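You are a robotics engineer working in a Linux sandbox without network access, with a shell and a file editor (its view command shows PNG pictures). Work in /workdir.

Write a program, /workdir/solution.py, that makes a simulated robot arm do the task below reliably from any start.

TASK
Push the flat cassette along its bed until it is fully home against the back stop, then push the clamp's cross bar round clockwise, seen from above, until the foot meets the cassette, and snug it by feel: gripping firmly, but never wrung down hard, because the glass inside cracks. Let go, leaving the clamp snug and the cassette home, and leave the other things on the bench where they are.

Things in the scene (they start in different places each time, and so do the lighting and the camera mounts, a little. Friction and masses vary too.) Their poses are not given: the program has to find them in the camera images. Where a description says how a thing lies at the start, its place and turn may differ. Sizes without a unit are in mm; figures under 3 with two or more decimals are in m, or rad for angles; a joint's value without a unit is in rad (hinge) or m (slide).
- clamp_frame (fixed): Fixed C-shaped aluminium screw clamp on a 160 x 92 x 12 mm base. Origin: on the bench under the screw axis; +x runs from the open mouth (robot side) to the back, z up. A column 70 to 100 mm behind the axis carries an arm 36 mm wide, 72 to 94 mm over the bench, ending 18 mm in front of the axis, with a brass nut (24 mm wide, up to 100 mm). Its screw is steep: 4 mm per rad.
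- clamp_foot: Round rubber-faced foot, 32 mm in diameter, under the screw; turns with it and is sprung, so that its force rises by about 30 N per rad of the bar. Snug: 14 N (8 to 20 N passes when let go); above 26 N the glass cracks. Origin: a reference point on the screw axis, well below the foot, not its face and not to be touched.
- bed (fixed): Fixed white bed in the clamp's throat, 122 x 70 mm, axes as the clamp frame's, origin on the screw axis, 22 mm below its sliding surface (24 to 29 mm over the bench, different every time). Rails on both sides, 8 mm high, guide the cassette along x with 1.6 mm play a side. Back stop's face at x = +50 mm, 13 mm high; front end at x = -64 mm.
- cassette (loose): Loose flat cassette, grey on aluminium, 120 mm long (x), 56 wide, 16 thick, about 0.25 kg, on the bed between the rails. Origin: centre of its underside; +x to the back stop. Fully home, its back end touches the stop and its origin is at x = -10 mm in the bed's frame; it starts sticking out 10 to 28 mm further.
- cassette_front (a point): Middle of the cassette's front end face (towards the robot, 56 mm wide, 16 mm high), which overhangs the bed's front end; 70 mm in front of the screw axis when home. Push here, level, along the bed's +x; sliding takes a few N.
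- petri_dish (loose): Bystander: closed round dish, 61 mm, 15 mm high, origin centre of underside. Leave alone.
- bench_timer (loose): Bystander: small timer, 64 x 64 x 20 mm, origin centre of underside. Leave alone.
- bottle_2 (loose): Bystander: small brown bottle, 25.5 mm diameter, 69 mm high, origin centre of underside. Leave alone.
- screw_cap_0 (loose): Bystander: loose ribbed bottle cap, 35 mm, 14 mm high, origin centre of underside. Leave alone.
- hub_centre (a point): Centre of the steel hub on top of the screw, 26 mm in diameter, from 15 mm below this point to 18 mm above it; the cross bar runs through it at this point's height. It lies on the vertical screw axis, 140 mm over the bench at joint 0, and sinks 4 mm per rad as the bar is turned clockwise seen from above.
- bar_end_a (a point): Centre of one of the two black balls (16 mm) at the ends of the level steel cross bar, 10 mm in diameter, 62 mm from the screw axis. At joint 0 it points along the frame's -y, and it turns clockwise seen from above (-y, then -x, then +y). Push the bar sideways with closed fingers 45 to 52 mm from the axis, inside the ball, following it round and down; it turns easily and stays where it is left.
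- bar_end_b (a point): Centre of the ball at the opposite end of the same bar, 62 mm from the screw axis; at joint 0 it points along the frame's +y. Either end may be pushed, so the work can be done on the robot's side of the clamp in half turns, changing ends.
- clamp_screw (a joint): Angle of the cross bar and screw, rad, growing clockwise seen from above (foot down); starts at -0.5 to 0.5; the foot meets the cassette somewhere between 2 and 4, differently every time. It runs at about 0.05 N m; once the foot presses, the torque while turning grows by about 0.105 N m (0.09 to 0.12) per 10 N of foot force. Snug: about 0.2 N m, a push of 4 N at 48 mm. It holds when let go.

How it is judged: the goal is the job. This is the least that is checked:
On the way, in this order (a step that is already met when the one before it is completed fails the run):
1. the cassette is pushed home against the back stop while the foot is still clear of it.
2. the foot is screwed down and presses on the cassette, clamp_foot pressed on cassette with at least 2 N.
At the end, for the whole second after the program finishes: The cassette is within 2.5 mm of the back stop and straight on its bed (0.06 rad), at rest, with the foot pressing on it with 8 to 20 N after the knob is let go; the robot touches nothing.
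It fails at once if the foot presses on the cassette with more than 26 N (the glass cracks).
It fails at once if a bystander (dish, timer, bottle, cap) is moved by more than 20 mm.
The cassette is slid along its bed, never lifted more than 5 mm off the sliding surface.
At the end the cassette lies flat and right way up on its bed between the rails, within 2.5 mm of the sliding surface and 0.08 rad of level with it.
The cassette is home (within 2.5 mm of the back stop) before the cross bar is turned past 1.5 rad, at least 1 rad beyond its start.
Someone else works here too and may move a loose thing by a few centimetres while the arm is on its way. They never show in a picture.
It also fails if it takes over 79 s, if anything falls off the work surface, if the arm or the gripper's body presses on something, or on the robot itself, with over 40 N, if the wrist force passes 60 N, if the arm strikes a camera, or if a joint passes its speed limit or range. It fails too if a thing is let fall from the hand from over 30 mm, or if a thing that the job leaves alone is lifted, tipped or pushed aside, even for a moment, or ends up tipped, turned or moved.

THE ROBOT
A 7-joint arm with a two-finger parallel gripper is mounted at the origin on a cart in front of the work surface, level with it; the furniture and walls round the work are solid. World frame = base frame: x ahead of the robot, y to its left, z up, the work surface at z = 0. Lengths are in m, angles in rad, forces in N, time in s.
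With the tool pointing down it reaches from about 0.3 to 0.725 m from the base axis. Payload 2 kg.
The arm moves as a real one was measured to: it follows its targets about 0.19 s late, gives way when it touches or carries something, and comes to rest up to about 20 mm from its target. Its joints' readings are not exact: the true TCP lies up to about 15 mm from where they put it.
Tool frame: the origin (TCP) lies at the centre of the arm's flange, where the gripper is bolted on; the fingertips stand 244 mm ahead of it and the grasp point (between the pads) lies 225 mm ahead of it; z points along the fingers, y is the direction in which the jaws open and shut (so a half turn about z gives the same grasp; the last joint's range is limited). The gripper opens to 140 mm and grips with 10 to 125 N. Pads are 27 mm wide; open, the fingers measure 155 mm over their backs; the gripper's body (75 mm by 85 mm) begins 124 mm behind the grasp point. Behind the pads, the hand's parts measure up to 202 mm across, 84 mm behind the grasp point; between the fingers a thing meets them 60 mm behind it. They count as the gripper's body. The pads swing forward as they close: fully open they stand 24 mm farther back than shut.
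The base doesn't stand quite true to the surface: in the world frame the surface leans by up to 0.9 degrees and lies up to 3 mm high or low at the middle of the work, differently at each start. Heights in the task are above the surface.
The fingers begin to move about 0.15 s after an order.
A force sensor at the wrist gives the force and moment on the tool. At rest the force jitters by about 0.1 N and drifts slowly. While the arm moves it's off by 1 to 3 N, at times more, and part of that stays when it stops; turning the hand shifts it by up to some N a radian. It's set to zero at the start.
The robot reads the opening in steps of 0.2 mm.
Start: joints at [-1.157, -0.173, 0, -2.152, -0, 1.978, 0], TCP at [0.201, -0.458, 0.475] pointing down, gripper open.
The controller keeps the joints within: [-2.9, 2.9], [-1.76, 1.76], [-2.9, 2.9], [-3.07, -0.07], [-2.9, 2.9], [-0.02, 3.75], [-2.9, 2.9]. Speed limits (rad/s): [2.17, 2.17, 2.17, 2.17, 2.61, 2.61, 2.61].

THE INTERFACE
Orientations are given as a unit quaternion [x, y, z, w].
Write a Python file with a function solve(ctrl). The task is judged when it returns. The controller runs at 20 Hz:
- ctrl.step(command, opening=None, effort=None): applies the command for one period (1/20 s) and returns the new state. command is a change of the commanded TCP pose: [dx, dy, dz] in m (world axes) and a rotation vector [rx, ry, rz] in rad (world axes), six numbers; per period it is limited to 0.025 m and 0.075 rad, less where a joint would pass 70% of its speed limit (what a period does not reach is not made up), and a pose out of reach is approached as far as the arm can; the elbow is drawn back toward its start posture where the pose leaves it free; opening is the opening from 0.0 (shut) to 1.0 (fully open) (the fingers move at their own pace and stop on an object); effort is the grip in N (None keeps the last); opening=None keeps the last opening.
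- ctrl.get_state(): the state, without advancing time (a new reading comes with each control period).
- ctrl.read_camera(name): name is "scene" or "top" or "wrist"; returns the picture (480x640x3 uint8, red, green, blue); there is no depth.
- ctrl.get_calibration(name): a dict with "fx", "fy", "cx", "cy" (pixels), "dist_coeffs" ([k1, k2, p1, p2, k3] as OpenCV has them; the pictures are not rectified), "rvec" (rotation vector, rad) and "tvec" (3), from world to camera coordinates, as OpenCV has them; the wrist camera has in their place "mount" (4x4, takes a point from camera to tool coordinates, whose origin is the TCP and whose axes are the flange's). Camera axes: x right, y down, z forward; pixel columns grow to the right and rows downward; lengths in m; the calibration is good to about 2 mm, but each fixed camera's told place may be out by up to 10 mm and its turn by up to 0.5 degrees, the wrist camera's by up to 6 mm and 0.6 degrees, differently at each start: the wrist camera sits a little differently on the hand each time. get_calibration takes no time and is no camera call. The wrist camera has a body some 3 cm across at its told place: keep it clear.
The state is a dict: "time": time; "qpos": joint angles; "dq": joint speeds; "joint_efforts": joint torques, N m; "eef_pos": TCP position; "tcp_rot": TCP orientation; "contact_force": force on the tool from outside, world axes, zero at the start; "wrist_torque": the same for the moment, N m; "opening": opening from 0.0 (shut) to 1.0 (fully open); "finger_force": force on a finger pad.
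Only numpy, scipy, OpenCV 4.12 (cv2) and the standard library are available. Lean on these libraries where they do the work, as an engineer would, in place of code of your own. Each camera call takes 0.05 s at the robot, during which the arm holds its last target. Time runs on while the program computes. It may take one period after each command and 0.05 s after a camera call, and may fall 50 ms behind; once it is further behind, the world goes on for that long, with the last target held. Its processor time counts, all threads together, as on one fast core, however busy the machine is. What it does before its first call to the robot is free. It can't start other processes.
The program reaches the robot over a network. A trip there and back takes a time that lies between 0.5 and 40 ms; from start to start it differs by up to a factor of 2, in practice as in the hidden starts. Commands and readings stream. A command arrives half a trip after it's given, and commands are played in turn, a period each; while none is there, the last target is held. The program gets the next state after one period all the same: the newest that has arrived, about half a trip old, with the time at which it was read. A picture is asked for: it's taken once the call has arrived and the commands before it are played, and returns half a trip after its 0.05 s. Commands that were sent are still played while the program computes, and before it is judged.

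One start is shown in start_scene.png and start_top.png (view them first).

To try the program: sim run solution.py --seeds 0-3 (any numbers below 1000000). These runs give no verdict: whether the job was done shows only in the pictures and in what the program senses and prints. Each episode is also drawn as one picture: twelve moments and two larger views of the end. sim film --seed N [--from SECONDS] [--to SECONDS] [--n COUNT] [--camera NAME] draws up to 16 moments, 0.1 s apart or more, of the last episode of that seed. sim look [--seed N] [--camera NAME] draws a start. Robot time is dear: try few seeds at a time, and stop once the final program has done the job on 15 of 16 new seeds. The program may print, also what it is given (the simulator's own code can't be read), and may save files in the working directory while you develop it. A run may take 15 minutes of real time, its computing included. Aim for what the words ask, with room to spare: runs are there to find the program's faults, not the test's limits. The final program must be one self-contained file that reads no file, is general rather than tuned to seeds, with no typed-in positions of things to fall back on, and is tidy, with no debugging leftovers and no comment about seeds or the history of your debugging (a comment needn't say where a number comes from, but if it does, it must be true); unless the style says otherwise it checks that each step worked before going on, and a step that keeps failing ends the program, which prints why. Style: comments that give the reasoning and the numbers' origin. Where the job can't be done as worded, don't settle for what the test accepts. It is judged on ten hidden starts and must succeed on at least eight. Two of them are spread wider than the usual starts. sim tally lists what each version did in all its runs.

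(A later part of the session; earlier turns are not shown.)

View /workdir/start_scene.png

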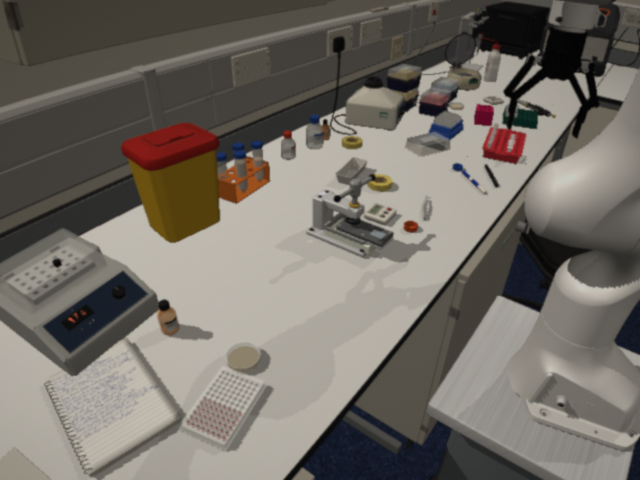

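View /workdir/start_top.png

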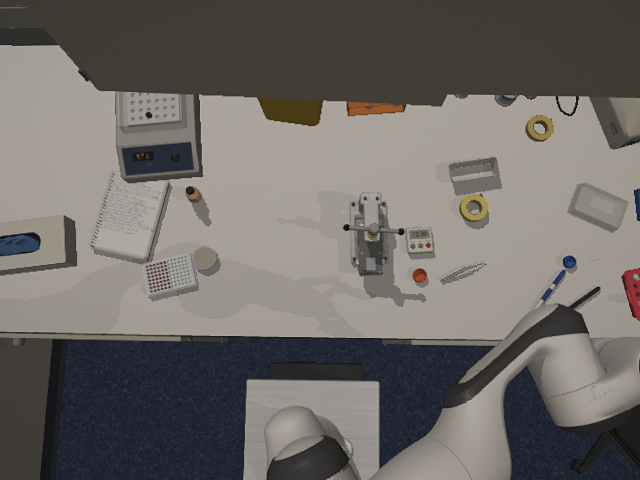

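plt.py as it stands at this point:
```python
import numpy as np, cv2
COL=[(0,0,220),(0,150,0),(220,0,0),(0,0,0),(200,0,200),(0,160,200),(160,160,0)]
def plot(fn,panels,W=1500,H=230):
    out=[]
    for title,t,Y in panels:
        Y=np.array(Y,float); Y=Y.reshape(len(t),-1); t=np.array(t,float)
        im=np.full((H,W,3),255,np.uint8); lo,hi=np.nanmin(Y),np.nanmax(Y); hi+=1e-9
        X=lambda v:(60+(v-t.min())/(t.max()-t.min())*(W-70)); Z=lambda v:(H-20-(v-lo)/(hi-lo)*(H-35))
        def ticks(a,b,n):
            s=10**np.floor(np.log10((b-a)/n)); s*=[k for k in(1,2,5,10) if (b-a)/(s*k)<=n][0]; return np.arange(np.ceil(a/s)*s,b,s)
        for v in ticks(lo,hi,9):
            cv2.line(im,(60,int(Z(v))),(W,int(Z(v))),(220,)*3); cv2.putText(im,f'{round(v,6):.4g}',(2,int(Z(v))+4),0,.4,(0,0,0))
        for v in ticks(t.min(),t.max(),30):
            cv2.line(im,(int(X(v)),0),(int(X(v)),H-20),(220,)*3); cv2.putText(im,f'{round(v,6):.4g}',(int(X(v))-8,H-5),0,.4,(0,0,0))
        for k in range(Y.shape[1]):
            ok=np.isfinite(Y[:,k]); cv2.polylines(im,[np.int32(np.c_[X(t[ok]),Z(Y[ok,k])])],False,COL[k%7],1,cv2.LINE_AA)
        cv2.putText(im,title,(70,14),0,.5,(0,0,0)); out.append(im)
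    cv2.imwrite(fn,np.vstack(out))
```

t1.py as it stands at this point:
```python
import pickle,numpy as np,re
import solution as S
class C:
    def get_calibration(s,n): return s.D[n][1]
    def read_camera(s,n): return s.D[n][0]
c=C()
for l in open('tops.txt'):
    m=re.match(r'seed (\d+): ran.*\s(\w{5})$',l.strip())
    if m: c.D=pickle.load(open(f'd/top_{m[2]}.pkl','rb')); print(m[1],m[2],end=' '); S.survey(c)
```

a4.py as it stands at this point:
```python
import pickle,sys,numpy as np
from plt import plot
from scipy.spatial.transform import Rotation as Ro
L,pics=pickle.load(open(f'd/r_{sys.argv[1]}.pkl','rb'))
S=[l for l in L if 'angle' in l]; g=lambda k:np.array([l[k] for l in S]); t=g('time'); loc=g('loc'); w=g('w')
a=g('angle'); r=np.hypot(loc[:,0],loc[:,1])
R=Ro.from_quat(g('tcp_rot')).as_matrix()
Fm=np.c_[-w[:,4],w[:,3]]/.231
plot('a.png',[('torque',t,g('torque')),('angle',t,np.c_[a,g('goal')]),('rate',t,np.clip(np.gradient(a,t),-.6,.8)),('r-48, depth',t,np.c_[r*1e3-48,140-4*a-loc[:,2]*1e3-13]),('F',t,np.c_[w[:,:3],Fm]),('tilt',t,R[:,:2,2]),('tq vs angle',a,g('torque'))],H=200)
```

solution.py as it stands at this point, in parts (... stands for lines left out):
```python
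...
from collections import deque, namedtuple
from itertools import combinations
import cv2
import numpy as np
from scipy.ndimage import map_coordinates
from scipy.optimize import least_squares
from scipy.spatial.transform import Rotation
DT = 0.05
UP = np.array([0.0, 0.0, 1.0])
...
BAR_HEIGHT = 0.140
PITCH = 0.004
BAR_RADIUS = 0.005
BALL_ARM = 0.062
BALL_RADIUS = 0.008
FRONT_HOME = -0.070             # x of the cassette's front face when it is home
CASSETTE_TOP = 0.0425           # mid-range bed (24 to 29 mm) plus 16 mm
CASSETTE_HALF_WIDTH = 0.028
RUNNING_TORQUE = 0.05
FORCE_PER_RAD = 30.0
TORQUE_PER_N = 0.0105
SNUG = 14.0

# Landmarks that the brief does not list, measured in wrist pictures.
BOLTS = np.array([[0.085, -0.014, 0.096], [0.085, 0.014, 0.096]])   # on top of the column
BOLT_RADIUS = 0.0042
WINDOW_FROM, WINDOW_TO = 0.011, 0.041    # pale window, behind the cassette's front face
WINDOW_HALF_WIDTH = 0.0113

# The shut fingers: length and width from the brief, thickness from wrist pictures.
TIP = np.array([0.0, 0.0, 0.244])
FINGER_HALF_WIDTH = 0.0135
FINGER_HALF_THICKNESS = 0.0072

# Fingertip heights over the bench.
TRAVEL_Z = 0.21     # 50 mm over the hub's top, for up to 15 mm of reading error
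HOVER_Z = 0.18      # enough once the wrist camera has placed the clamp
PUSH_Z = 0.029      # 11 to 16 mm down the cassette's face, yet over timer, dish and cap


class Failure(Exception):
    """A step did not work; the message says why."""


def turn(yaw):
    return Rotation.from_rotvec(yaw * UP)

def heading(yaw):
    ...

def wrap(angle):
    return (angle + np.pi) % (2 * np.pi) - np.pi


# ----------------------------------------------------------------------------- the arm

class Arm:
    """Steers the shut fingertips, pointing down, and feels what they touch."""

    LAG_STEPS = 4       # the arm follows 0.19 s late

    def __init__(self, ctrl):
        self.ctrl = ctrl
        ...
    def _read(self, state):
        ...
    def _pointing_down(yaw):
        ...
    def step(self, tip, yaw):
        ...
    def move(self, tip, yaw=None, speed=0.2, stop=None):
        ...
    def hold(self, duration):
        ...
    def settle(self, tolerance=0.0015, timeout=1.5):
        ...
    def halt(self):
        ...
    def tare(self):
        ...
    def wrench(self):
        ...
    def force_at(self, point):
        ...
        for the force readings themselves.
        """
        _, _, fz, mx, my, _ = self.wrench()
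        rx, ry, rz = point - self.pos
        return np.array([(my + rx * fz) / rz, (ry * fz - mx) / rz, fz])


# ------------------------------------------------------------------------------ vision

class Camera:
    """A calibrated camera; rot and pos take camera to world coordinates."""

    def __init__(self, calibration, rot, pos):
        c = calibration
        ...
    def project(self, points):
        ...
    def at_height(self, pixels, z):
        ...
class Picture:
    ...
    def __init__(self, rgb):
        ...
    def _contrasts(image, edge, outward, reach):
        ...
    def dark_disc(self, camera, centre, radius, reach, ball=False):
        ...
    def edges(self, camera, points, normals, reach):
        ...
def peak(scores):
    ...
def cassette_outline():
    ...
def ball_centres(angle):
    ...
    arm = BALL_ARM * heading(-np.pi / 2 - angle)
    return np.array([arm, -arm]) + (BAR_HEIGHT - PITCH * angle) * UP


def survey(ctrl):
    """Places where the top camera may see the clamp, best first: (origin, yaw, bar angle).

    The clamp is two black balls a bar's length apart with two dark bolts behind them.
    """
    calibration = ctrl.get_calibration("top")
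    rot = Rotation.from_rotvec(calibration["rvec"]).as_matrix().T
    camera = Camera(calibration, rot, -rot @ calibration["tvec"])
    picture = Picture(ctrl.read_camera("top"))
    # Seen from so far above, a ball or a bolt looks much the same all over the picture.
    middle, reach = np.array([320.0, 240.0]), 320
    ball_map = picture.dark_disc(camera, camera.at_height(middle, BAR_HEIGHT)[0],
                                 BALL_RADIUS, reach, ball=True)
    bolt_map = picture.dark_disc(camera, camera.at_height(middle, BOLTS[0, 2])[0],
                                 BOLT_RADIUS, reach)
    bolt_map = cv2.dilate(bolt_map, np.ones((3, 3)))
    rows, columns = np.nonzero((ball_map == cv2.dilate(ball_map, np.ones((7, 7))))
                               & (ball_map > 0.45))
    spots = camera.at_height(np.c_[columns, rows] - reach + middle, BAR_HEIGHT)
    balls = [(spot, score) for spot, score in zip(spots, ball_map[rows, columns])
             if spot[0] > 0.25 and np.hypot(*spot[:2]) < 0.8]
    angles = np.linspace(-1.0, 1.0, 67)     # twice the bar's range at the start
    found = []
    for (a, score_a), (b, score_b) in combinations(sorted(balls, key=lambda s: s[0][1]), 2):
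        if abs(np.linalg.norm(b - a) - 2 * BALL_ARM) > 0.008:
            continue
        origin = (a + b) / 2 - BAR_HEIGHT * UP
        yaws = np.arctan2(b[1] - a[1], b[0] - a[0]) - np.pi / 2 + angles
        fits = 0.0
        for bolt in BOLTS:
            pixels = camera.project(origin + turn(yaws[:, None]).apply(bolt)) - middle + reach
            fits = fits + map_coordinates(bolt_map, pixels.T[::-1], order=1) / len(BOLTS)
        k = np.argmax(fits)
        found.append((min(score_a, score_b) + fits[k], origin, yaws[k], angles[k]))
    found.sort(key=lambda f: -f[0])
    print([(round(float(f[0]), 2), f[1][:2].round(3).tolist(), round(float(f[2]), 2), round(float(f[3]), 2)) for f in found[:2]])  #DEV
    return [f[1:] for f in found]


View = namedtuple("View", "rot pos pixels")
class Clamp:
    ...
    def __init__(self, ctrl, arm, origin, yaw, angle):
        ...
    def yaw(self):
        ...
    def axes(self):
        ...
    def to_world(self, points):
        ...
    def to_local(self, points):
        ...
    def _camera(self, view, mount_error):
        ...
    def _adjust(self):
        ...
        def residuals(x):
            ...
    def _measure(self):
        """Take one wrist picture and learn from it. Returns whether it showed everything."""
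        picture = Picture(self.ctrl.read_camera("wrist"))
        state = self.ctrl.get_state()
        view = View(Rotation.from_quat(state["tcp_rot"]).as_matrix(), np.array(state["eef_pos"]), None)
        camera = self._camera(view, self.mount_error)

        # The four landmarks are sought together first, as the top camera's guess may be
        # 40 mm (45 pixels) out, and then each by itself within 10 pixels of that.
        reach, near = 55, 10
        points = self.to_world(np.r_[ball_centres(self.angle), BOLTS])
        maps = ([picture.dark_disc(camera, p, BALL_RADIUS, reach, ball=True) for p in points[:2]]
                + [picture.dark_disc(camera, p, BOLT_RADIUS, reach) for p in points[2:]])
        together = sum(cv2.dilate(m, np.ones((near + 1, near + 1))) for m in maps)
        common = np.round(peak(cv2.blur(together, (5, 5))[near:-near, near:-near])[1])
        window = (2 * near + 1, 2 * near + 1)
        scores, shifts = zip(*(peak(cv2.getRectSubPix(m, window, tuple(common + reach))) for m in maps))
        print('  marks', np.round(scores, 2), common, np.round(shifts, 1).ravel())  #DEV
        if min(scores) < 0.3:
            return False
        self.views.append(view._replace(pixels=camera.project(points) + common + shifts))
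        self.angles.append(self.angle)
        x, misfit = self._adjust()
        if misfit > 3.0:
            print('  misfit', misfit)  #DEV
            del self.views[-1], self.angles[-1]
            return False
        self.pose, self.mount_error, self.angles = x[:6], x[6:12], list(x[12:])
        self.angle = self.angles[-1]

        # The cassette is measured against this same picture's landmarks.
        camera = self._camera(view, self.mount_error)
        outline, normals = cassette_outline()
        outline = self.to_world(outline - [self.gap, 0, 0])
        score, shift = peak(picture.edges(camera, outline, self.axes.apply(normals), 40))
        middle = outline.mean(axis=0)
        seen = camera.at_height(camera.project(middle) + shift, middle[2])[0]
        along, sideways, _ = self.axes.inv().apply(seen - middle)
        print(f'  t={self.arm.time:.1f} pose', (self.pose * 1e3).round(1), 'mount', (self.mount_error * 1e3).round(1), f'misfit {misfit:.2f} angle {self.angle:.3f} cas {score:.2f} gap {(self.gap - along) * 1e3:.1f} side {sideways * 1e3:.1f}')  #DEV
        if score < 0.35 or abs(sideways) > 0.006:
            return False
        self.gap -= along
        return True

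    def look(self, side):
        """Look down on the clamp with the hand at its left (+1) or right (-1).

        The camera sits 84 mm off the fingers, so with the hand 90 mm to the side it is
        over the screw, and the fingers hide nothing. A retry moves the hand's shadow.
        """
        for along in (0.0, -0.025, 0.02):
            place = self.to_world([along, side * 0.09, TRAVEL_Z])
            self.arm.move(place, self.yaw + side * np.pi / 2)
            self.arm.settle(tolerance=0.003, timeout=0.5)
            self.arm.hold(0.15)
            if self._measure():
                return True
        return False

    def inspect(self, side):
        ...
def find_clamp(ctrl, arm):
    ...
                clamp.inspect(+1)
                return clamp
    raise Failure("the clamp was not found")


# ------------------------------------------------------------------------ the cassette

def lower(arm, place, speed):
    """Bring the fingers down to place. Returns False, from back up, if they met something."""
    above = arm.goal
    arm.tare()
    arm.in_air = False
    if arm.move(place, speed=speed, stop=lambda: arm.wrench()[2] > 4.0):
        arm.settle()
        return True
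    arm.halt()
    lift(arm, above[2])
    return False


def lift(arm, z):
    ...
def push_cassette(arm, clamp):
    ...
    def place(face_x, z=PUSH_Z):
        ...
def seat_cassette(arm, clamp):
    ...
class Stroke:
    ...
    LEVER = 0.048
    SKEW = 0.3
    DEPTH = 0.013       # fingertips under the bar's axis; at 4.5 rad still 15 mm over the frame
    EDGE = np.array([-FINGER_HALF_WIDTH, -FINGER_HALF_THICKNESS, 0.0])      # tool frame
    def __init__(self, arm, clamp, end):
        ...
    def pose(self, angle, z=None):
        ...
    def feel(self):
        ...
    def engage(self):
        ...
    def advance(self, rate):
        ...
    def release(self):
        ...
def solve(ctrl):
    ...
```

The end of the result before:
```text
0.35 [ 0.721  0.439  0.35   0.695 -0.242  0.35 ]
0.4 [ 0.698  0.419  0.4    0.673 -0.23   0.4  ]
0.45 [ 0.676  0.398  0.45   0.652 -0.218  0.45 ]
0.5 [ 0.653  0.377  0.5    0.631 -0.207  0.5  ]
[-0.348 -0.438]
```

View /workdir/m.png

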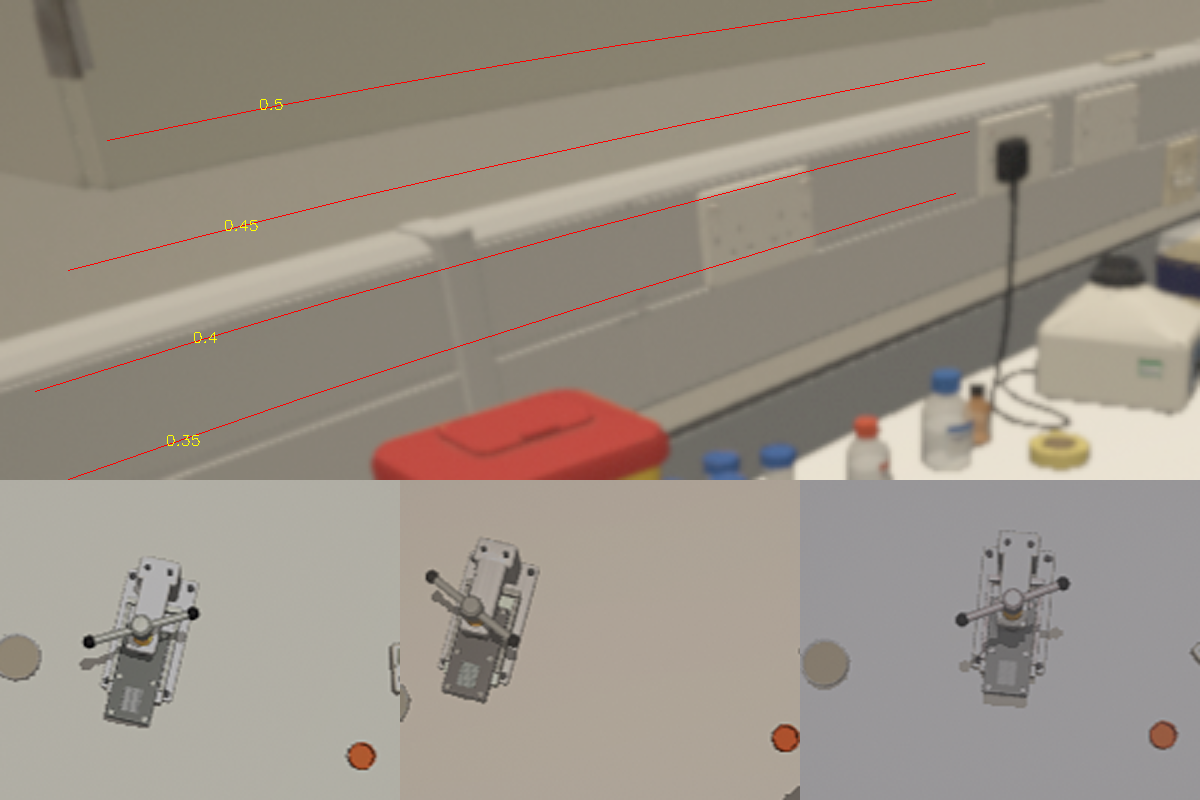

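```bash
cd /workdir; cat > a7.py <<'E'
import pickle,numpy as np,cv2
from plt import plot
import solution as S
from scipy.spatial.transform import Rotation as Ro
np.set_printoptions(precision=4,suppress=True,linewidth=170)
DH=[(0,.333,0),(0,0,-1),(0,.316,1),(.0825,0,1),(-.0825,.384,-1),(0,0,1),(.088,.107,1)]
def fk(q):
    T=np.eye(4);Z=[];O=[]
    for (a,d,s),t in zip(DH,q):
        c=1-abs(s);ct,st=np.cos(t),np.sin(t)
        T=T@np.array([[ct,-st,0,a],[st*c,ct*c,-s,-s*d],[st*s,ct*s,c,c*d],[0,0,0,1]]);Z.append(T[:3,2]);O.append(T[:3,3])
    Z=np.array(Z);return T,np.r_[np.cross(Z,T[:3,3]-np.array(O)).T,Z.T]
for n in ('02d3a','4b519'):
    D=pickle.load(open(f'd/p1_{n}.pkl','rb')); L=D['log']; g=lambda k:np.array([l[k] for l in L]); t=g('time')
    E=[];q=g('qpos');dq=np.gradient(q,t,axis=0)
    for l in L:
        T,J=fk(l['qpos']); e=np.r_[l['cp']-l['eef_pos'],(Ro.from_quat(l['cq'])*Ro.from_quat(l['tcp_rot']).inv()).as_rotvec()]
        E.append(np.linalg.solve(J[:,[0,1,3,4,5,6]],e))
    print(T[:3,3],l['eef_pos'])
    E=np.array(E);P=[]
    for k,j in enumerate([0,1,3,4,5,6]):
        m=(abs(dq[:,j])>.01)&(t>5); A=np.c_[dq[:,j],np.sign(dq[:,j]),np.ones(len(t))]
        c=np.linalg.lstsq(A[m],E[m,k],rcond=None)[0];print(j+1,c,(E[m,k]-A[m]@c).std())
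        P.append((f'j{j+1}',t,np.clip(np.c_[E[:,k]-c[0]*dq[:,j],dq[:,j]*.1],-.04,.04)))
plot('a.png',P,H=200)
# base bolts
class C:
    def get_calibration(s,n): return s.D[n][1]
    def read_camera(s,n): return s.im
    def get_state(s): return s.st
    time=0
c=C()
for n,row,cl in (('02d3a',0,[(847,195),(1207,297),(1146,489),(797,400)]),('4b519',1,[(842,946),(1206,862),(1239,1059),(888,1146)])):
    c.D=pickle.load(open(f'd/p1_{n}.pkl','rb')); c.im=c.D['top'][0]
    k=S.Clamp(c,c,*S.survey(c)[0]);c.im,c.st=c.D['views'][2];k._measure()
    cam=k._camera(k.views[0],k.mount_error)
    print(k.to_local(cam.at_height((np.array(cl)-[660,660*row]+.5)/3-.5+(250,60),k.pose[2]+.014)))
E
python3 a7.py
```

View /workdir/a.png

```text
[0.5314 0.0131 0.4241] [0.5314 0.0131 0.4241]
1 [ 0.2089 -0.0005 -0.0005] 0.009896112575763533
2 [ 0.2584  0.0215 -0.0051] 0.008302189930033675
4 [0.2548 0.0228 0.0019] 0.00673404201252247
5 [-0.0149  0.0197  0.0055] 0.0010194160285983372
6 [0.4709 0.0003 0.0003] 0.005206344457262926
7 [0.2213 0.0249 0.002 ] 0.014848457428620638
[0.5434 0.1466 0.4233] [0.5434 0.1466 0.4234]
1 [ 0.2395 -0.0011 -0.0007] 0.010682709382297904
2 [ 0.2528  0.0208 -0.0055] 0.007062022580099693
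4 [0.2598 0.0233 0.0021] 0.0063232024214597525
5 [0.1782 0.013  0.0033] 0.0007408581208198189
6 [ 0.3715  0.0061 -0.0033] 0.006131625035180497
7 [0.2132 0.0243 0.003 ] 0.014340311207137005
[(1.89, [0.534, -0.034], -0.23, -0.15), (1.39, [0.355, -0.571], -0.31, -0.45)]
  marks [0.78 0.78 0.98 0.98] [ 2. 14.] [-1.2  2.9  2.1 -0.6  1.4  0.6  1.8  0.5]
  t=0.0 pose [ 535.2  -45.5   10.8   -0.4    1.  -237.8] mount [ 0.  -0.  -0.   0.1  0.4  0.1] misfit 0.16 angle -0.147 cas 0.91 gap 17.9 side -0.8
[[-0.0469  0.0373  0.014 ]
 [ 0.0931  0.0371  0.0141]
 [ 0.0937 -0.0387  0.0141]
 [-0.0467 -0.0401  0.0139]]
[(1.87, [0.547, 0.101], 0.26, 0.24), (1.44, [0.349, -0.557], -0.27, -0.42)]
  marks [0.69 0.66 0.89 0.9 ] [14. 30.] [-2.  -0.6  2.1  1.8 -2.5 -2.2 -1.8 -1.7]
  t=0.0 pose [558.1  77.7   5.7  -0.4   3.3 248.8] mount [ 0.  -0.  -0.   0.3  1.2  0.3] misfit 0.08 angle 0.247 cas 0.97 gap 20.2 side -1.7
[[-0.0478  0.0368  0.0138]
 [ 0.092   0.0364  0.0143]
 [ 0.0931 -0.0391  0.0143]
 [-0.048  -0.042   0.0138]]
```

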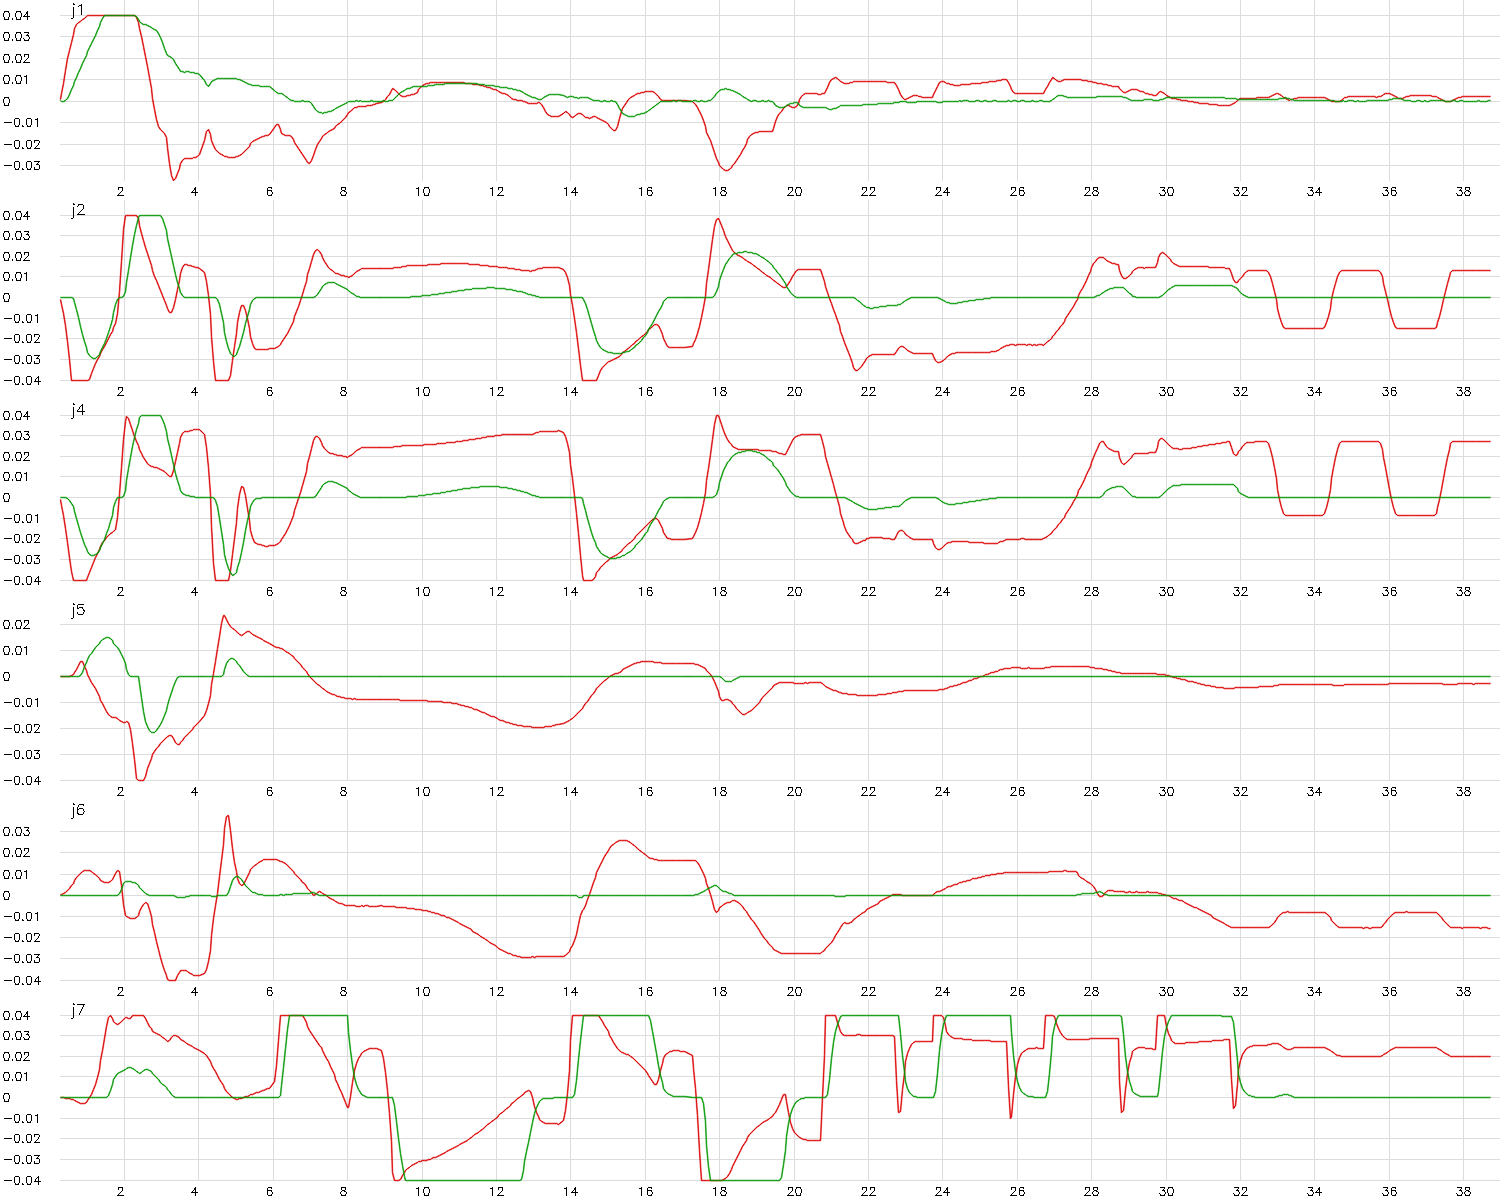

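```bash
cd /workdir; python3 - <<'E'
s=open('solution.py').read()
def sub(a,b,new):
    global s
    i=s.index(a); j=s.index(b,i) if b else len(s); s=s[:i]+new+s[j:]
def rep(a,b):
    global s
    assert s.count(a)==1,a; s=s.replace(a,b)
rep('''BOLT_RADIUS = 0.0042''','''BASE_BOLTS = np.array([[x, y, 0.014] for x in (-0.047, 0.093) for y in (-0.038, 0.038)])
BOLT_RADIUS = 0.0042''')
sub('# Fingertip heights','class Failure','''# The moments are read about a point 107 mm behind the flange: in pushes on the cassette,
# moment over force came to 0.35 m.
SENSOR = np.array([0.0, 0.0, -0.107])

# Fingertip heights over the bench.
TRAVEL_Z = 0.21     # 50 mm over the hub's top, for up to 15 mm of reading error
HOVER_Z = 0.185     # enough once the wrist camera has placed the clamp
PUSH_Z = 0.029      # 11 to 16 mm down the cassette's face, yet over timer, dish and cap

# A wall cabinet hangs over the back of the bench, from 0.48 m up (seen by both fixed
# cameras), where the wrist of an upright hand behind the screw can meet it. Leaning the
# hand this far towards the robot draws the wrist back by 70 to 90 mm.
LEAN = 0.25

HOME_GAP = 0.0018   # 2.5 mm is allowed; the rest is for the camera's error


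''')
sub('class Arm:','# ------------------------------------------------------------------------------ vision','''# The arm's links as modified Denavit-Hartenberg rows (a, d, sin alpha). These are the
# Franka Panda's; they reproduce the TCP that the controller reports.
LINKS = [(0, 0.333, 0), (0, 0, -1), (0, 0.316, 1), (0.0825, 0, 1),
         (-0.0825, 0.384, -1), (0, 0, 1), (0.088, 0.107, 1)]


def jacobian(joints):
    frame, axes, origins = np.eye(4), [], []
    for (a, d, sa), q in zip(LINKS, joints):
        ca, cq, sq = 1 - abs(sa), np.cos(q), np.sin(q)
        frame = frame @ [[cq, -sq, 0, a], [sq * ca, cq * ca, -sa, -sa * d],
                         [sq * sa, cq * sa, ca, ca * d], [0, 0, 0, 1]]
        axes.append(frame[:3, 2])
        origins.append(frame[:3, 3])
    return np.c_[np.cross(axes, frame[:3, 3] - origins), axes].T


def hand(yaw, lean):
    """The tool's orientation: fingers down, turned by yaw, leaning towards the robot."""
    return Rotation.from_euler("xzy", [np.pi, yaw, -lean])


Goal = namedtuple("Goal", "tip yaw lean")


class Arm:
    """Steers the shut fingertips and feels what they touch."""

    LAG_STEPS = 4       # the arm follows 0.19 s late
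    # In free moves joints 2, 4 and 7 trail their targets by a good 0.02 rad of friction.
    # A little less than that is added ahead, so that it can never overshoot.
    FRICTION = np.array([0, 0.018, 0, 0.018, 0, 0, 0.018])

    def __init__(self, ctrl):
        self.ctrl = ctrl
        self._read(ctrl.get_state())
        self.goal = Goal(self.tip, self.yaw, 0.0)
        self.past = deque([self.goal] * self.LAG_STEPS, self.LAG_STEPS)
        self.wanted = self.sent = (self.pos, self.rot)
        self.trim = np.zeros(6)
        self.error = np.zeros(6)
        self.lead = np.zeros(7)
        self.in_air = True
        self.air_terms, self.air_wrench = [], []
        self.offset = np.zeros((3, 6))
        self.zero = np.zeros(6)

    def _read(self, state):
        self.time = state["time"]
        self.joints = state["qpos"]
        self.pos = np.array(state["eef_pos"])
        self.rot = Rotation.from_quat(state["tcp_rot"])
        self.tip = self.pos + self.rot.apply(TIP)
        self.yaw = self.rot.as_euler("xzy", degrees=False)[1] if False else self._yaw()
        self.raw = np.r_[state["contact_force"], state["wrist_torque"]]
        self.terms = np.array([1.0, np.cos(self.yaw), np.sin(self.yaw)])

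    @staticmethod
    def _change(start, end):
        return np.r_[end[0] - start[0], (end[1] * start[1].inv()).as_rotvec()]

    @staticmethod
    def _changed(pose, change):
        return pose[0] + change[:3], Rotation.from_rotvec(change[3:]) * pose[1]

    def step(self, goal):
        """One period towards the goal.

        An integrating trim removes sag and leftover friction. It compares the arm with
        the goal of one lag ago, so that the lag itself does not wind it up.
        """
        due = self.past[0]
        self.error = self._change((self.tip, self.rot), (due.tip, hand(due.yaw, due.lean)))
        limit = np.repeat([0.025, 0.05], 3)
        gain = np.repeat([2.5, 1.0], 3)
        self.trim = np.clip(self.trim + gain * DT * np.clip(self.error, -0.008, 0.008), -limit, limit)
        tip, rot = self._changed((goal.tip, hand(goal.yaw, goal.lean)), self.trim)
        wanted = (tip - rot.apply(TIP), rot)

        # A joint's lead changes sides within a few mrad of its reversing.
        jac = jacobian(self.joints)
        motion = np.linalg.pinv(jac) @ self._change(self.wanted, wanted)
        self.lead = np.clip(self.lead + np.clip(6 * motion, -0.012, 0.012),
                            -self.FRICTION, self.FRICTION)
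        command = self._change(self.sent, self._changed(wanted, jac @ self.lead))
        for part, most in ((command[:3], 0.025), (command[3:], 0.075)):     # controller's limits
            part *= most / max(np.linalg.norm(part), most)

        self._read(self.ctrl.step(command, opening=0.0, effort=60.0))
        self.goal, self.wanted, self.sent = goal, wanted, self._changed(self.sent, command)
        self.past.append(goal)
        if hasattr(self.ctrl, 'note'): self.ctrl.note(err=self.error, air=self.in_air, w=self.wrench())  #DEV
        if self.in_air and goal.lean == LEAN:
            self.air_terms.append(self.terms)
            self.air_wrench.append(self.raw)

    def move(self, goal, speed=0.2, stop=None):
        """A smooth straight move. Returns False if stop() cut it short."""
        start = self.goal
        # This profile peaks at 1.5 times its mean rate; 0.9 rad/s keeps the peak
        # under the controller's 1.5 rad/s.
        duration = max(np.linalg.norm(goal.tip - start.tip) / speed,
                       abs(goal.yaw - start.yaw) / 0.9, abs(goal.lean - start.lean) / 0.2, 0.5)
        for u in np.linspace(0.0, 1.0, int(duration / DT) + 2)[1:]:
            left = 1 - u * u * (3 - 2 * u)
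            self.step(Goal(*(b + left * (a - b) for a, b in zip(start, goal))))
            if stop is not None and stop():
                return False
        return True

    def shift(self, by, speed):
        self.move(self.goal._replace(tip=self.goal.tip + by), speed)

    def hold(self, duration):
        for _ in range(round(duration / DT)):
            self.step(self.goal)

    def settle(self, tolerance=0.0015, timeout=1.2):
        self.hold(0.3)
        end = self.time + timeout
        while np.linalg.norm(self.error[:3]) > tolerance and self.time < end:
            self.hold(DT)

    def halt(self):
        """Give up the part of the goal that the arm has not reached yet."""
        self.goal = self.goal._replace(tip=self.tip)
        self.past.extend([self.goal] * self.LAG_STEPS)

    def tare(self):
        """Zero the sensor; the fingers must be free.

        Its offset turns with the hand, so it is a sinusoid of the yaw, fitted here to
        the readings in the air. What remains is averaged away on the spot.
        """
        self.offset = np.linalg.lstsq(np.array(self.air_terms), np.array(self.air_wrench),
                                      rcond=None)[0]
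        self.zero = np.zeros(6)
        readings = []
        for _ in range(5):
            self.hold(DT)
            readings.append(self.wrench())
        self.zero = np.mean(readings, axis=0)

    def wrench(self):
        return self.raw - self.terms @ self.offset - self.zero

    def force_at(self, point):
        """The force on the fingers, given where they touch.

        Its part across the fingers is taken from the moments: over their 0.35 m lever,
        their error in free moves (0.02 N m) is 0.06 N, against the forces' 0.3 N.
        """
        force, moment = np.split(self.wrench(), 2)
        lever = point - self.pos - self.rot.apply(SENSOR)
        return (np.cross(moment, lever) + lever * (lever @ force)) / (lever @ lever)


''')
rep('''        self.yaw = self.rot.as_euler("xzy", degrees=False)[1] if False else self._yaw()
''','''        sin, minus_cos, _ = self.rot.as_matrix()[1]     # the lean leaves this row alone
        self.yaw = np.arctan2(sin, -minus_cos)
''')
rep('''    The clamp is two black balls a bar's length apart with two dark bolts behind them.''','''    The clamp is two black balls a bar's length apart with its six dark bolts round them.''')
rep('''        for bolt in BOLTS:
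''','''        for bolt, weight in zip(np.r_[BOLTS, BASE_BOLTS], [0.25] * 2 + [0.125] * 4):
''')
rep("fits = fits + map_coordinates(bolt_map, pixels.T[::-1], order=1) / len(BOLTS)","fits = fits + weight * map_coordinates(bolt_map, pixels.T[::-1], order=1)")
rep('''        camera = self._camera(view, self.mount_error)
        outline, normals''','''        camera = self._camera(view, self.mount_error)
        points = self.to_world(np.r_[ball_centres(self.angle), BOLTS])
        slip = (self.views[-1].pixels - camera.project(points)).mean(axis=0)
        outline, normals''')
rep("camera.project(middle) + shift,","camera.project(middle) + shift - slip,")
rep('''            self.arm.move(place, self.yaw + side * np.pi / 2)''','''            self.arm.move(Goal(place, self.yaw + side * np.pi / 2, LEAN))''')
rep("side * 0.09, TRAVEL_Z","side * 0.09, TRAVEL_Z")
rep('''over the screw, and the fingers hide nothing.''','''in line with the screw and the fingers hide nothing.''')
sub('def lower(',None,'''def lower(arm, goal, speed):
    """Bring the fingers down to the goal. If they meet something, go back up: False."""
    above = arm.goal
    arm.settle(tolerance=0.003, timeout=0.6)
    arm.tare()
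    arm.in_air = False
    if arm.move(goal, speed, stop=lambda: arm.wrench()[2] > 5.0):
        arm.settle()
        arm.tare()
        return True
    arm.halt()
    arm.move(above, speed=0.15)
    arm.in_air = True
    return False


def lift(arm, clamp):
    arm.shift((HOVER_Z - clamp.to_local(arm.goal.tip)[2]) * UP, speed=0.15)
    arm.in_air = True


def push_cassette(arm, clamp, lean):
    """Push with the fingers' narrow side, which keeps the wide linkage clear of the bar."""
    def goal(face_x, z=PUSH_Z):
        return Goal(clamp.to_world([face_x - FINGER_HALF_WIDTH, 0.0, z]), clamp.yaw, lean)

    # 30 mm of room, in case somebody draws the cassette out after the last picture.
    face_x = FRONT_HOME - clamp.gap - 0.03
    arm.move(goal(face_x, HOVER_Z))
    if not lower(arm, goal(face_x), speed=0.09):
        return
    forward = heading(clamp.yaw)
    # Sliding takes a few N, so 8 N is the stop. The last 12 mm are taken slowly, and the
    # goal ends 10 mm beyond home because the arm gives way.
    while face_x < FRONT_HOME + 0.01:
        face_x += DT * (0.025 if face_x < FRONT_HOME - 0.012 else 0.012)
        arm.step(goal(face_x))
        if -arm.force_at(arm.tip) @ forward > 8.0:
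            break
    print(f'  push {-arm.force_at(arm.tip) @ forward:.1f} at', (clamp.to_local(arm.tip) * 1e3 + [13.5, 0, 0]).round(1), f't={arm.time:.1f}')  #DEV
    arm.halt()
    arm.shift(-0.015 * forward, speed=0.025)
    lift(arm, clamp)


def seat_cassette(arm, clamp, side, lean):
    """Push until a picture, taken from the given side, shows the cassette home."""
    for _ in range(3):
        push_cassette(arm, clamp, lean)
        clamp.inspect(side)
        if clamp.gap < HOME_GAP:
            return
    raise Failure(f"the cassette stays {clamp.gap * 1e3:.1f} mm short of the stop")


# --------------------------------------------------------------------------- the screw

class Stroke:
    """One push of one end of the bar.

    The hand turns with the bar and is skewed, so that always the same edge of the
    fingers touches: the lever is then known, and the rest stays clear of the ball.
    """

    LEVER = 0.048
    SKEW = 0.3
    DEPTH = 0.013       # fingertips under the bar's axis; at 4.5 rad still 10 mm over the frame
    EDGE = np.array([-FINGER_HALF_WIDTH, FINGER_HALF_THICKNESS, -DEPTH])    # from the tips, tool axes
    TOUCH = RUNNING_TORQUE / 2

    def __init__(self, arm, clamp, end):
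        self.arm, self.clamp = arm, clamp
        self.zero = -np.pi / 2 if end == "a" else np.pi / 2     # the end's bearing at angle 0
        self.target = clamp.angle - 0.25        # the fingers come down 12 mm behind the bar
        self.last_touch = clamp.angle
        self.samples = []                       # (angle, torque) while touching

    def _goal(self):
        """Where the fingers' edge touches the back of a bar that is at the target angle."""
        bearing = self.zero - self.target
        yaw = self.clamp.yaw + bearing + np.pi / 2 - self.SKEW
        edge = (self.LEVER * heading(bearing) + BAR_RADIUS * heading(bearing + np.pi / 2)
                + (BAR_HEIGHT - PITCH * self.target) * UP)
        return Goal(self.clamp.to_world(edge) - hand(yaw, LEAN).apply(self.EDGE), yaw, LEAN)

    def _feel(self):
        """The bar's angle, were the fingers touching it, and the torque they put on it."""
        arm, clamp = self.arm, self.clamp
        edge = arm.tip + arm.rot.apply(self.EDGE)
        x, y, _ = clamp.to_local(edge)
        angle = self.zero - np.arctan2(y, x) + np.arcsin(BAR_RADIUS / np.hypot(x, y))
        fx, fy, fz = clamp.axes.inv().apply(arm.force_at(edge))
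        # Pressing down on a screw this steep helps to turn it.
        return self.target + wrap(angle - self.target), x * fy - y * fx + PITCH * fz

    def engage(self):
        goal = self._goal()
        rise = HOVER_Z - self.clamp.to_local(goal.tip)[2]
        self.arm.move(goal._replace(tip=goal.tip + rise * UP))
        return lower(self.arm, goal, speed=0.06)

    def advance(self, rate):
        """Push on for one period. False once the bar has not been felt for 0.35 rad."""
        self.target += rate * DT
        self.arm.step(self._goal())
        angle, torque = self._feel()
        if hasattr(self.arm.ctrl, 'note'): self.arm.ctrl.note(angle=angle, torque=torque, goal=self.target, loc=self.clamp.to_local(self.arm.tip + self.arm.rot.apply(self.EDGE)))  #DEV
        if torque > self.TOUCH:
            self.samples.append((angle, torque))
            self.last_touch = max(self.last_touch, angle)
        return self.target < self.last_touch + 0.35

    def foot_force(self, running):
        """The foot's force, given the torque at which the free screw runs.

        There are two measures, each resting on one of the brief's approximate figures:
        the torque's rise, and the angle turned since the rise began. They are averaged.
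        """
        if len(self.samples) < 3:
            return 0.0
        angles, torques = np.array(self.samples).T
        free = np.flatnonzero(torques < running + 0.03)
        if len(free) < 10:      # no free run in this stroke to count the angle from
            return (torques[-3:].mean() - running) / TORQUE_PER_N
        # The last free readings (about 1 rad) take up the sensor's drift since the tare.
        level = np.median(torques[free[-50:]])
        by_torque = (torques[-3:].mean() - level) / TORQUE_PER_N
        by_angle = ((running + 0.03 - level) / TORQUE_PER_N
                    + FORCE_PER_RAD * (angles[-3:].mean() - angles[free[-1]]))
        self.dev = by_torque, by_angle, level, angles[free[-1]]  #DEV
        return by_torque + np.clip((by_angle - by_torque) / 2, -2.0, 2.0)

    def release(self):
        """Back 12 mm off the bar before lifting, so that the fingers do not drag it."""
        for _ in range(12):
            self.advance(-0.5)
        self.arm.hold(0.2)
        self.clamp.angle = self.last_touch
        lift(self.arm, self.clamp)


def run_down(arm, clamp):
    """Turn end a to 1.3 rad and return the torque at which the free screw runs.

    That is well before the foot can land (2 rad) and before the cassette has to be home
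    (1.5 rad). From there end b can finish the job within the last joint's range.
    """
    for _ in range(3):
        stroke = Stroke(arm, clamp, "a")
        if stroke.engage():
            while stroke.target < 1.3 and stroke.advance(0.5):
                if stroke.foot_force(RUNNING_TORQUE) > SNUG:
                    stroke.release()
                    raise Failure("the bar is blocked before the foot can have landed")
            stroke.release()
        clamp.inspect(+1)
        print(f'  a: felt {stroke.last_touch:.3f} seen {clamp.angle:.3f}', np.median([t for _, t in stroke.samples]).round(4))  #DEV
        if clamp.angle > 1.1 and stroke.samples:
            return np.median([torque for _, torque in stroke.samples])
    raise Failure("the fingers keep missing the bar")


def snug(arm, clamp, running):
    """Turn end b until the foot presses with the snug force; returns the force felt."""
    for _ in range(3):
        stroke = Stroke(arm, clamp, "b")
        force = 0.0
        if stroke.engage():
            # Slow once the foot presses: the arm's lag then adds only 1 N after the stop.
            while force < SNUG - 1.0 and stroke.advance(0.4 if force < 4.0 else 0.15):
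                force = stroke.foot_force(running)
                if stroke.target > 5.0:     # snug comes by 4.5 rad at the latest
                    stroke.release()
                    raise Failure("the foot never met the cassette")
            felt_at = stroke.last_touch
            print('  b:', force, np.round(stroke.dev, 3), felt_at)  #DEV
            stroke.release()
        clamp.inspect(-1)
        print(f'  b: felt {stroke.last_touch:.3f} seen {clamp.angle:.3f}')  #DEV
        if force >= SNUG - 1.0:
            # 0.15 rad is 4.5 N, which would use up most of the margin.
            if abs(clamp.angle - stroke.last_touch) > 0.15:
                raise Failure("the bar is not where the fingers left it")
            return force + FORCE_PER_RAD * (stroke.last_touch - felt_at)
    raise Failure("the fingers keep losing the bar")


def solve(ctrl):
    arm = Arm(ctrl)
    try:
        clamp = find_clamp(ctrl, arm)
        seat_cassette(arm, clamp, side=-1, lean=0.0)
        running = run_down(arm, clamp)
        if clamp.gap > HOME_GAP:
            # Somebody drew it out again. The bar now points at the robot, and only the
            # leaning hand passes its ball.
            seat_cassette(arm, clamp, side=+1, lean=LEAN)
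        force = snug(arm, clamp, running)
        if clamp.gap > 0.0025:
            raise Failure(f"the cassette was clamped {clamp.gap * 1e3:.1f} mm short of the stop")
        print(f"Done: cassette home, foot at about {force:.1f} N.")
    except Failure as failure:
        print(f"Stopped: {failure}.")
''')
open('solution.py','w').write(s)
E
python3 t1.py | cut -c1-90
cat > a4.py <<'E'
import pickle,sys,numpy as np
from plt import plot
L,pics=pickle.load(open(f'd/r_{sys.argv[1]}.pkl','rb'))
T=np.array([l['time'] for l in L]);E=np.array([l['err'] for l in L]);W=np.array([l['w'] for l in L]);air=np.array([l['air'] for l in L])
W[air]=np.nan
S=[l for l in L if 'angle' in l]; g=lambda k:np.array([l[k] for l in S]); t=g('time'); loc=g('loc'); w=g('w')
a=g('angle'); r=np.hypot(loc[:,0],loc[:,1])
plot('a.png',[('err',T,np.clip(E[:,:3]*1e3,-8,8)),('rerr',T,np.clip(E[:,3:],-.03,.03)),('F',T,W[:,:3]),('torque',t,g('torque')),('rate',t,np.clip(np.gradient(a,t),-.6,.8)),('r-48, depth',t,np.c_[r*1e3-48,140-4*a-loc[:,2]*1e3]),('tq vs angle',a,g('torque'))],H=200)
E
cat solution.py wrap.txt > dev.py; sim run dev.py --seeds 0-1
```

```text
2 d5ae1 [(1.86, [0.541, -0.014], -0.24, 0.06), (1.06, [0.36, -0.573], -0.26, -0.39)]
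3 82995 [(1.85, [0.57, 0.011], 0.04, -0.12), (1.09, [0.557, 0.013], 0.22, 0.27)]
4 991bd [(1.83, [0.553, 0.046], -0.28, 0.39), (1.03, [0.351, -0.635], 0.59, 0.12)]
5 b9854 [(1.86, [0.544, 0.136], -0.14, 0.15), (1.17, [0.555, 0.255], 0.36, 0.24)]
6 faa48 [(1.7, [0.538, -0.028], -0.09, -0.48), (1.03, [0.356, -0.581], -0.27, -0.42)]
7 6c2ae [(1.85, [0.496, 0.178], -0.14, -0.18), (1.2, [0.358, -0.569], -0.27, -0.42)]
8 80ad9 [(1.9, [0.508, 0.093], 0.16, -0.27), (1.2, [0.351, -0.578], -0.28, -0.42)]
9 5e665 [(1.85, [0.515, -0.122], 0.18, 0.0), (1.18, [0.361, -0.571], -0.26, -0.39)]
10 b65eb [(1.77, [0.506, -0.146], -0.22, 0.3), (1.15, [0.353, -0.568], -0.25, -0.39)]
11 f6acd [(1.85, [0.5, -0.085], -0.29, -0.12), (1.09, [0.328, -0.582], -0.11, 1.0)]
12 2f10b [(1.91, [0.515, 0.063], -0.2, -0.52), (1.1, [0.357, -0.639], 0.65, 0.18)]
13 ceb9e [(1.75, [0.582, 0.136], -0.15, -0.21), (1.03, [0.363, -0.571], -0.28, -0.42)]
14 e6d70 [(1.87, [0.547, -0.123], 0.23, 0.24), (1.12, [0.344, -0.572], -0.17, 1.0)]
15 66f31 [(1.67, [0.515, 0.065], -0.28, 0.27), (0.94, [0.36, -0.636], 0.6, 0.12)]
16 51d20 [(1.89, [0.513, -0.129], -0.11, -0.33), (1.2, [0.348, -0.584], -0.28, -0.42)]
17 f5d44 [(1.75, [0.495, -0.04], -0.08, -0.24), (1.02, [0.342, -0.563], -0.28, -0.42)]
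18 416fa [(1.85, [0.5, 0.085], -0.27, -0.21), (0.87, [0.462, 0.099], -0.76, -0.03)]
19 1e139 [(1.61, [0.551, 0.147], -0.28, 0.39), (1.13, [0.367, -0.628], 0.62, 0.15)]
20 6c378 [(1.83, [0.505, -0.074], 0.05, 0.15), (0.79, [0.327, -0.675], -0.99, -0.7)]
21 7ad83 [(1.72, [0.541, -0.039], -0.24, -0.3), (1.15, [0.363, -0.569], -0.29, -0.42)]
22 9f399 [(1.87, [0.517, -0.163], 0.09, 0.12), (1.13, [0.352, -0.578], -0.28, -0.42)]
23 cc622 [(1.88, [0.553, -0.039], -0.24, -0.09), (1.01, [0.454, 0.596], 1.56, 0.48)]
24 06949 [(1.86, [0.551, -0.055], 0.0, 0.21), (1.1, [0.347, -0.558], -0.24, -0.39)]
25 7141b [(1.65, [0.476, -0.185], -0.09, 0.24), (0.91, [0.437, 0.597], 1.57, 0.52)]
26 a40dd [(1.75, [0.491, 0.053], -0.28, -0.06), (1.1, [0.34, -0.567], -0.27, -0.39)]
27 c12ba [(1.88, [0.57, -0.048], -0.05, -0.06), (0.99, [0.616, 0.326], -0.44, -0.55)]
28 f53e3 [(1.83, [0.482, 0.185], -0.28, -0.18), (1.04, [0.506, 0.193], 1.22, 0.91)]
29 507ce [(1.86, [0.537, 0.117], -0.15, 0.27), (1.19, [0.356, -0.571], -0.28, -0.45)]
30 5aa2c [(1.68, [0.557, -0.082], 0.06, -0.24), (0.92, [0.427, -0.248], -0.58, 0.97)]
31 f04c6 [(1.82, [0.571, -0.114], -0.01, 0.09), (1.04, [0.623, 0.333], -0.44, -0.55)]
seed 0: ran (51.46 s, 0.13 s of it while the program computed)
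  peaks (forces smoothed over 0.04 s; joint_speed as a share of its limit): {'wrist_N': 5.5, 'joint_speed': 0.47}
  printed:
    [(1.88, [0.534, -0.034], -0.23, -0.15), (1.1, [0.355, -0.571], -0.31, -0.45)]
      marks [0.81 0.8  0.98 0.98] [ 4. 12.] [ 0.4  2.3  1.7 -2.3  1.5 -1.1  1.5 -1.5]
      t=3.4 pose [ 532.5  -44.3   12.2   -0.2    3.3 -234.1] mount [-0.  -0.  -0.   0.2  1.2  0.3] misfit 0.17 angle -0.147 cas 0.89 gap 17.9 side -0.4
      marks [0.74 0.8  0.98 0.98] [-0. 12.] [ 2.1  1.9  1.1 -0.7  0.4 -0.9  0.2 -1.6]
      t=7.4 pose [ 534.   -39.4   12.4   -0.6   -4.6 -232.7] mount [-4.   2.1  0.   3.7  6.3  1.4] misfit 0.47 angle -0.141 cas 0.99 gap 17.4 side 0.9
      push 4.5 at [-68.4   0.1  27.6] t=16.8
      marks [0.79 0.78 0.98 0.98] [-2. -2.] [3.  1.6 3.  2.2 2.6 1.7 2.6 2.1]
      t=21.1 pose [ 534.4  -39.5   11.7   -0.5   -4.6 -231.8] mount [-4.   2.2  0.4  3.6  6.2  0.3] misfit 0.60 angle -0.142 cas 0.92 gap -0.9 side 0.1
      marks [0.79 0.75 0.97 0.98] [-0.  0.] [ 0.8 -3.8  1.5  4.2  0.3  0.3  0.2  0. ]
      t=34.6 pose [ 533.7  -39.6   13.1   -2.4   -3.7 -230.8] mount [-4.4  2.5 -0.3  2.7  6.9 -0.3] misfit 0.91 angle 1.266 cas 0.83 gap -1.5 side 1.4
      a: felt 1.318 seen 1.266 0.0477
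      b: 13.226752695598623 [12.988 13.465  0.052  3.196] 3.571709531982216
      marks [0.76 0.8  0.99 0.98] [ 1. -2.] [-3.6  0.4  3.2  3.  -0.7  1.9 -0.6  2.4]
      t=50.0 pose [ 533.9  -39.6   13.2   -1.9   -4.6 -231. ] mount [-4.3  2.5 -0.7  2.9  6.9 -0.9] misfit 1.02 angle 3.536 cas 0.93 gap -1.0 side 0.2
      b: felt 3.591 seen 3.536
    Done: cassette home, foot at about 13.8 N.
    log f9130
seed 1: ran (49.97 s, 0.12 s of it while the program computed)
  peaks (forces smoothed over 0.04 s; joint_speed as a share of its limit): {'wrist_N': 5.9, 'joint_speed': 0.47}
  printed:
    [(1.85, [0.547, 0.101], 0.26, 0.24), (1.17, [0.349, -0.557], -0.27, -0.42)]
      marks [0.73 0.65 0.9  0.87] [ 6. 30.] [ 1.2 -1.   3.1  4.  -0.7 -3.7 -0.5 -2.9]
      t=4.0 pose [558.8  78.7   5.1  -0.7   2.  252.2] mount [ 0.   0.  -0.   0.2  0.8  0.3] misfit 0.14 angle 0.246 cas 0.97 gap 20.5 side -1.4
      marks [0.65 0.72 0.88 0.88] [-10.   8.] [ 1.2  1.5  1.1  0.9  2.5  0.1  2.5 -0. ]
      t=8.1 pose [561.1  83.5   6.6   0.    1.5 254.1] mount [-3.1 -2.9  0.   2.8  3.7  0.7] misfit 0.28 angle 0.252 cas 0.82 gap 20.3 side -0.3
      push 4.7 at [-69.1   0.4  29. ] t=17.2
      marks [0.74 0.66 0.9  0.89] [-2. -2.] [2.2 1.8 1.8 2.  1.7 2.1 1.8 2.2]
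      t=21.6 pose [561.1  83.5   6.6  -0.1   1.9 252.9] mount [-2.9 -2.8 -0.1  3.3  4.   1.3] misfit 0.31 angle 0.249 cas 0.91 gap -0.8 side -1.0
      marks [0.64 0.56 0.88 0.66] [-4.  0.] [ 3.3 -2.6  3.3  3.2  3.   0.4  2.3  0.4]
      t=34.1 pose [561.   83.8   8.2   1.3   0.  252. ] mount [-3.1 -2.3 -1.2  3.1  6.2  2.3] misfit 1.05 angle 1.282 cas 0.74 gap 0.2 side -0.1
      a: felt 1.322 seen 1.282 0.0434
      b: 13.061734590013879 [12.325 13.799  0.05   2.51 ] 2.904572238594869
      marks [0.67 0.69 0.9  0.9 ] [-0. -2.] [-0.5  2.3  2.   1.6  0.3  2.   0.3  2. ]
      t=48.5 pose [561.1  83.6   8.2  -0.2  -0.1 253.6] mount [-2.9 -2.1 -1.4  3.6  6.8  1. ] misfit 1.08 angle 2.904 cas 0.90 gap -0.9 side -1.2
      b: felt 2.922 seen 2.904
    Done: cassette home, foot at about 13.6 N.
    log ef8c2
seed 0 drawn, picture: /workdir/pics/film_44_0.png
seed 1 drawn, picture: /workdir/pics/film_44_1.png
2 run
```

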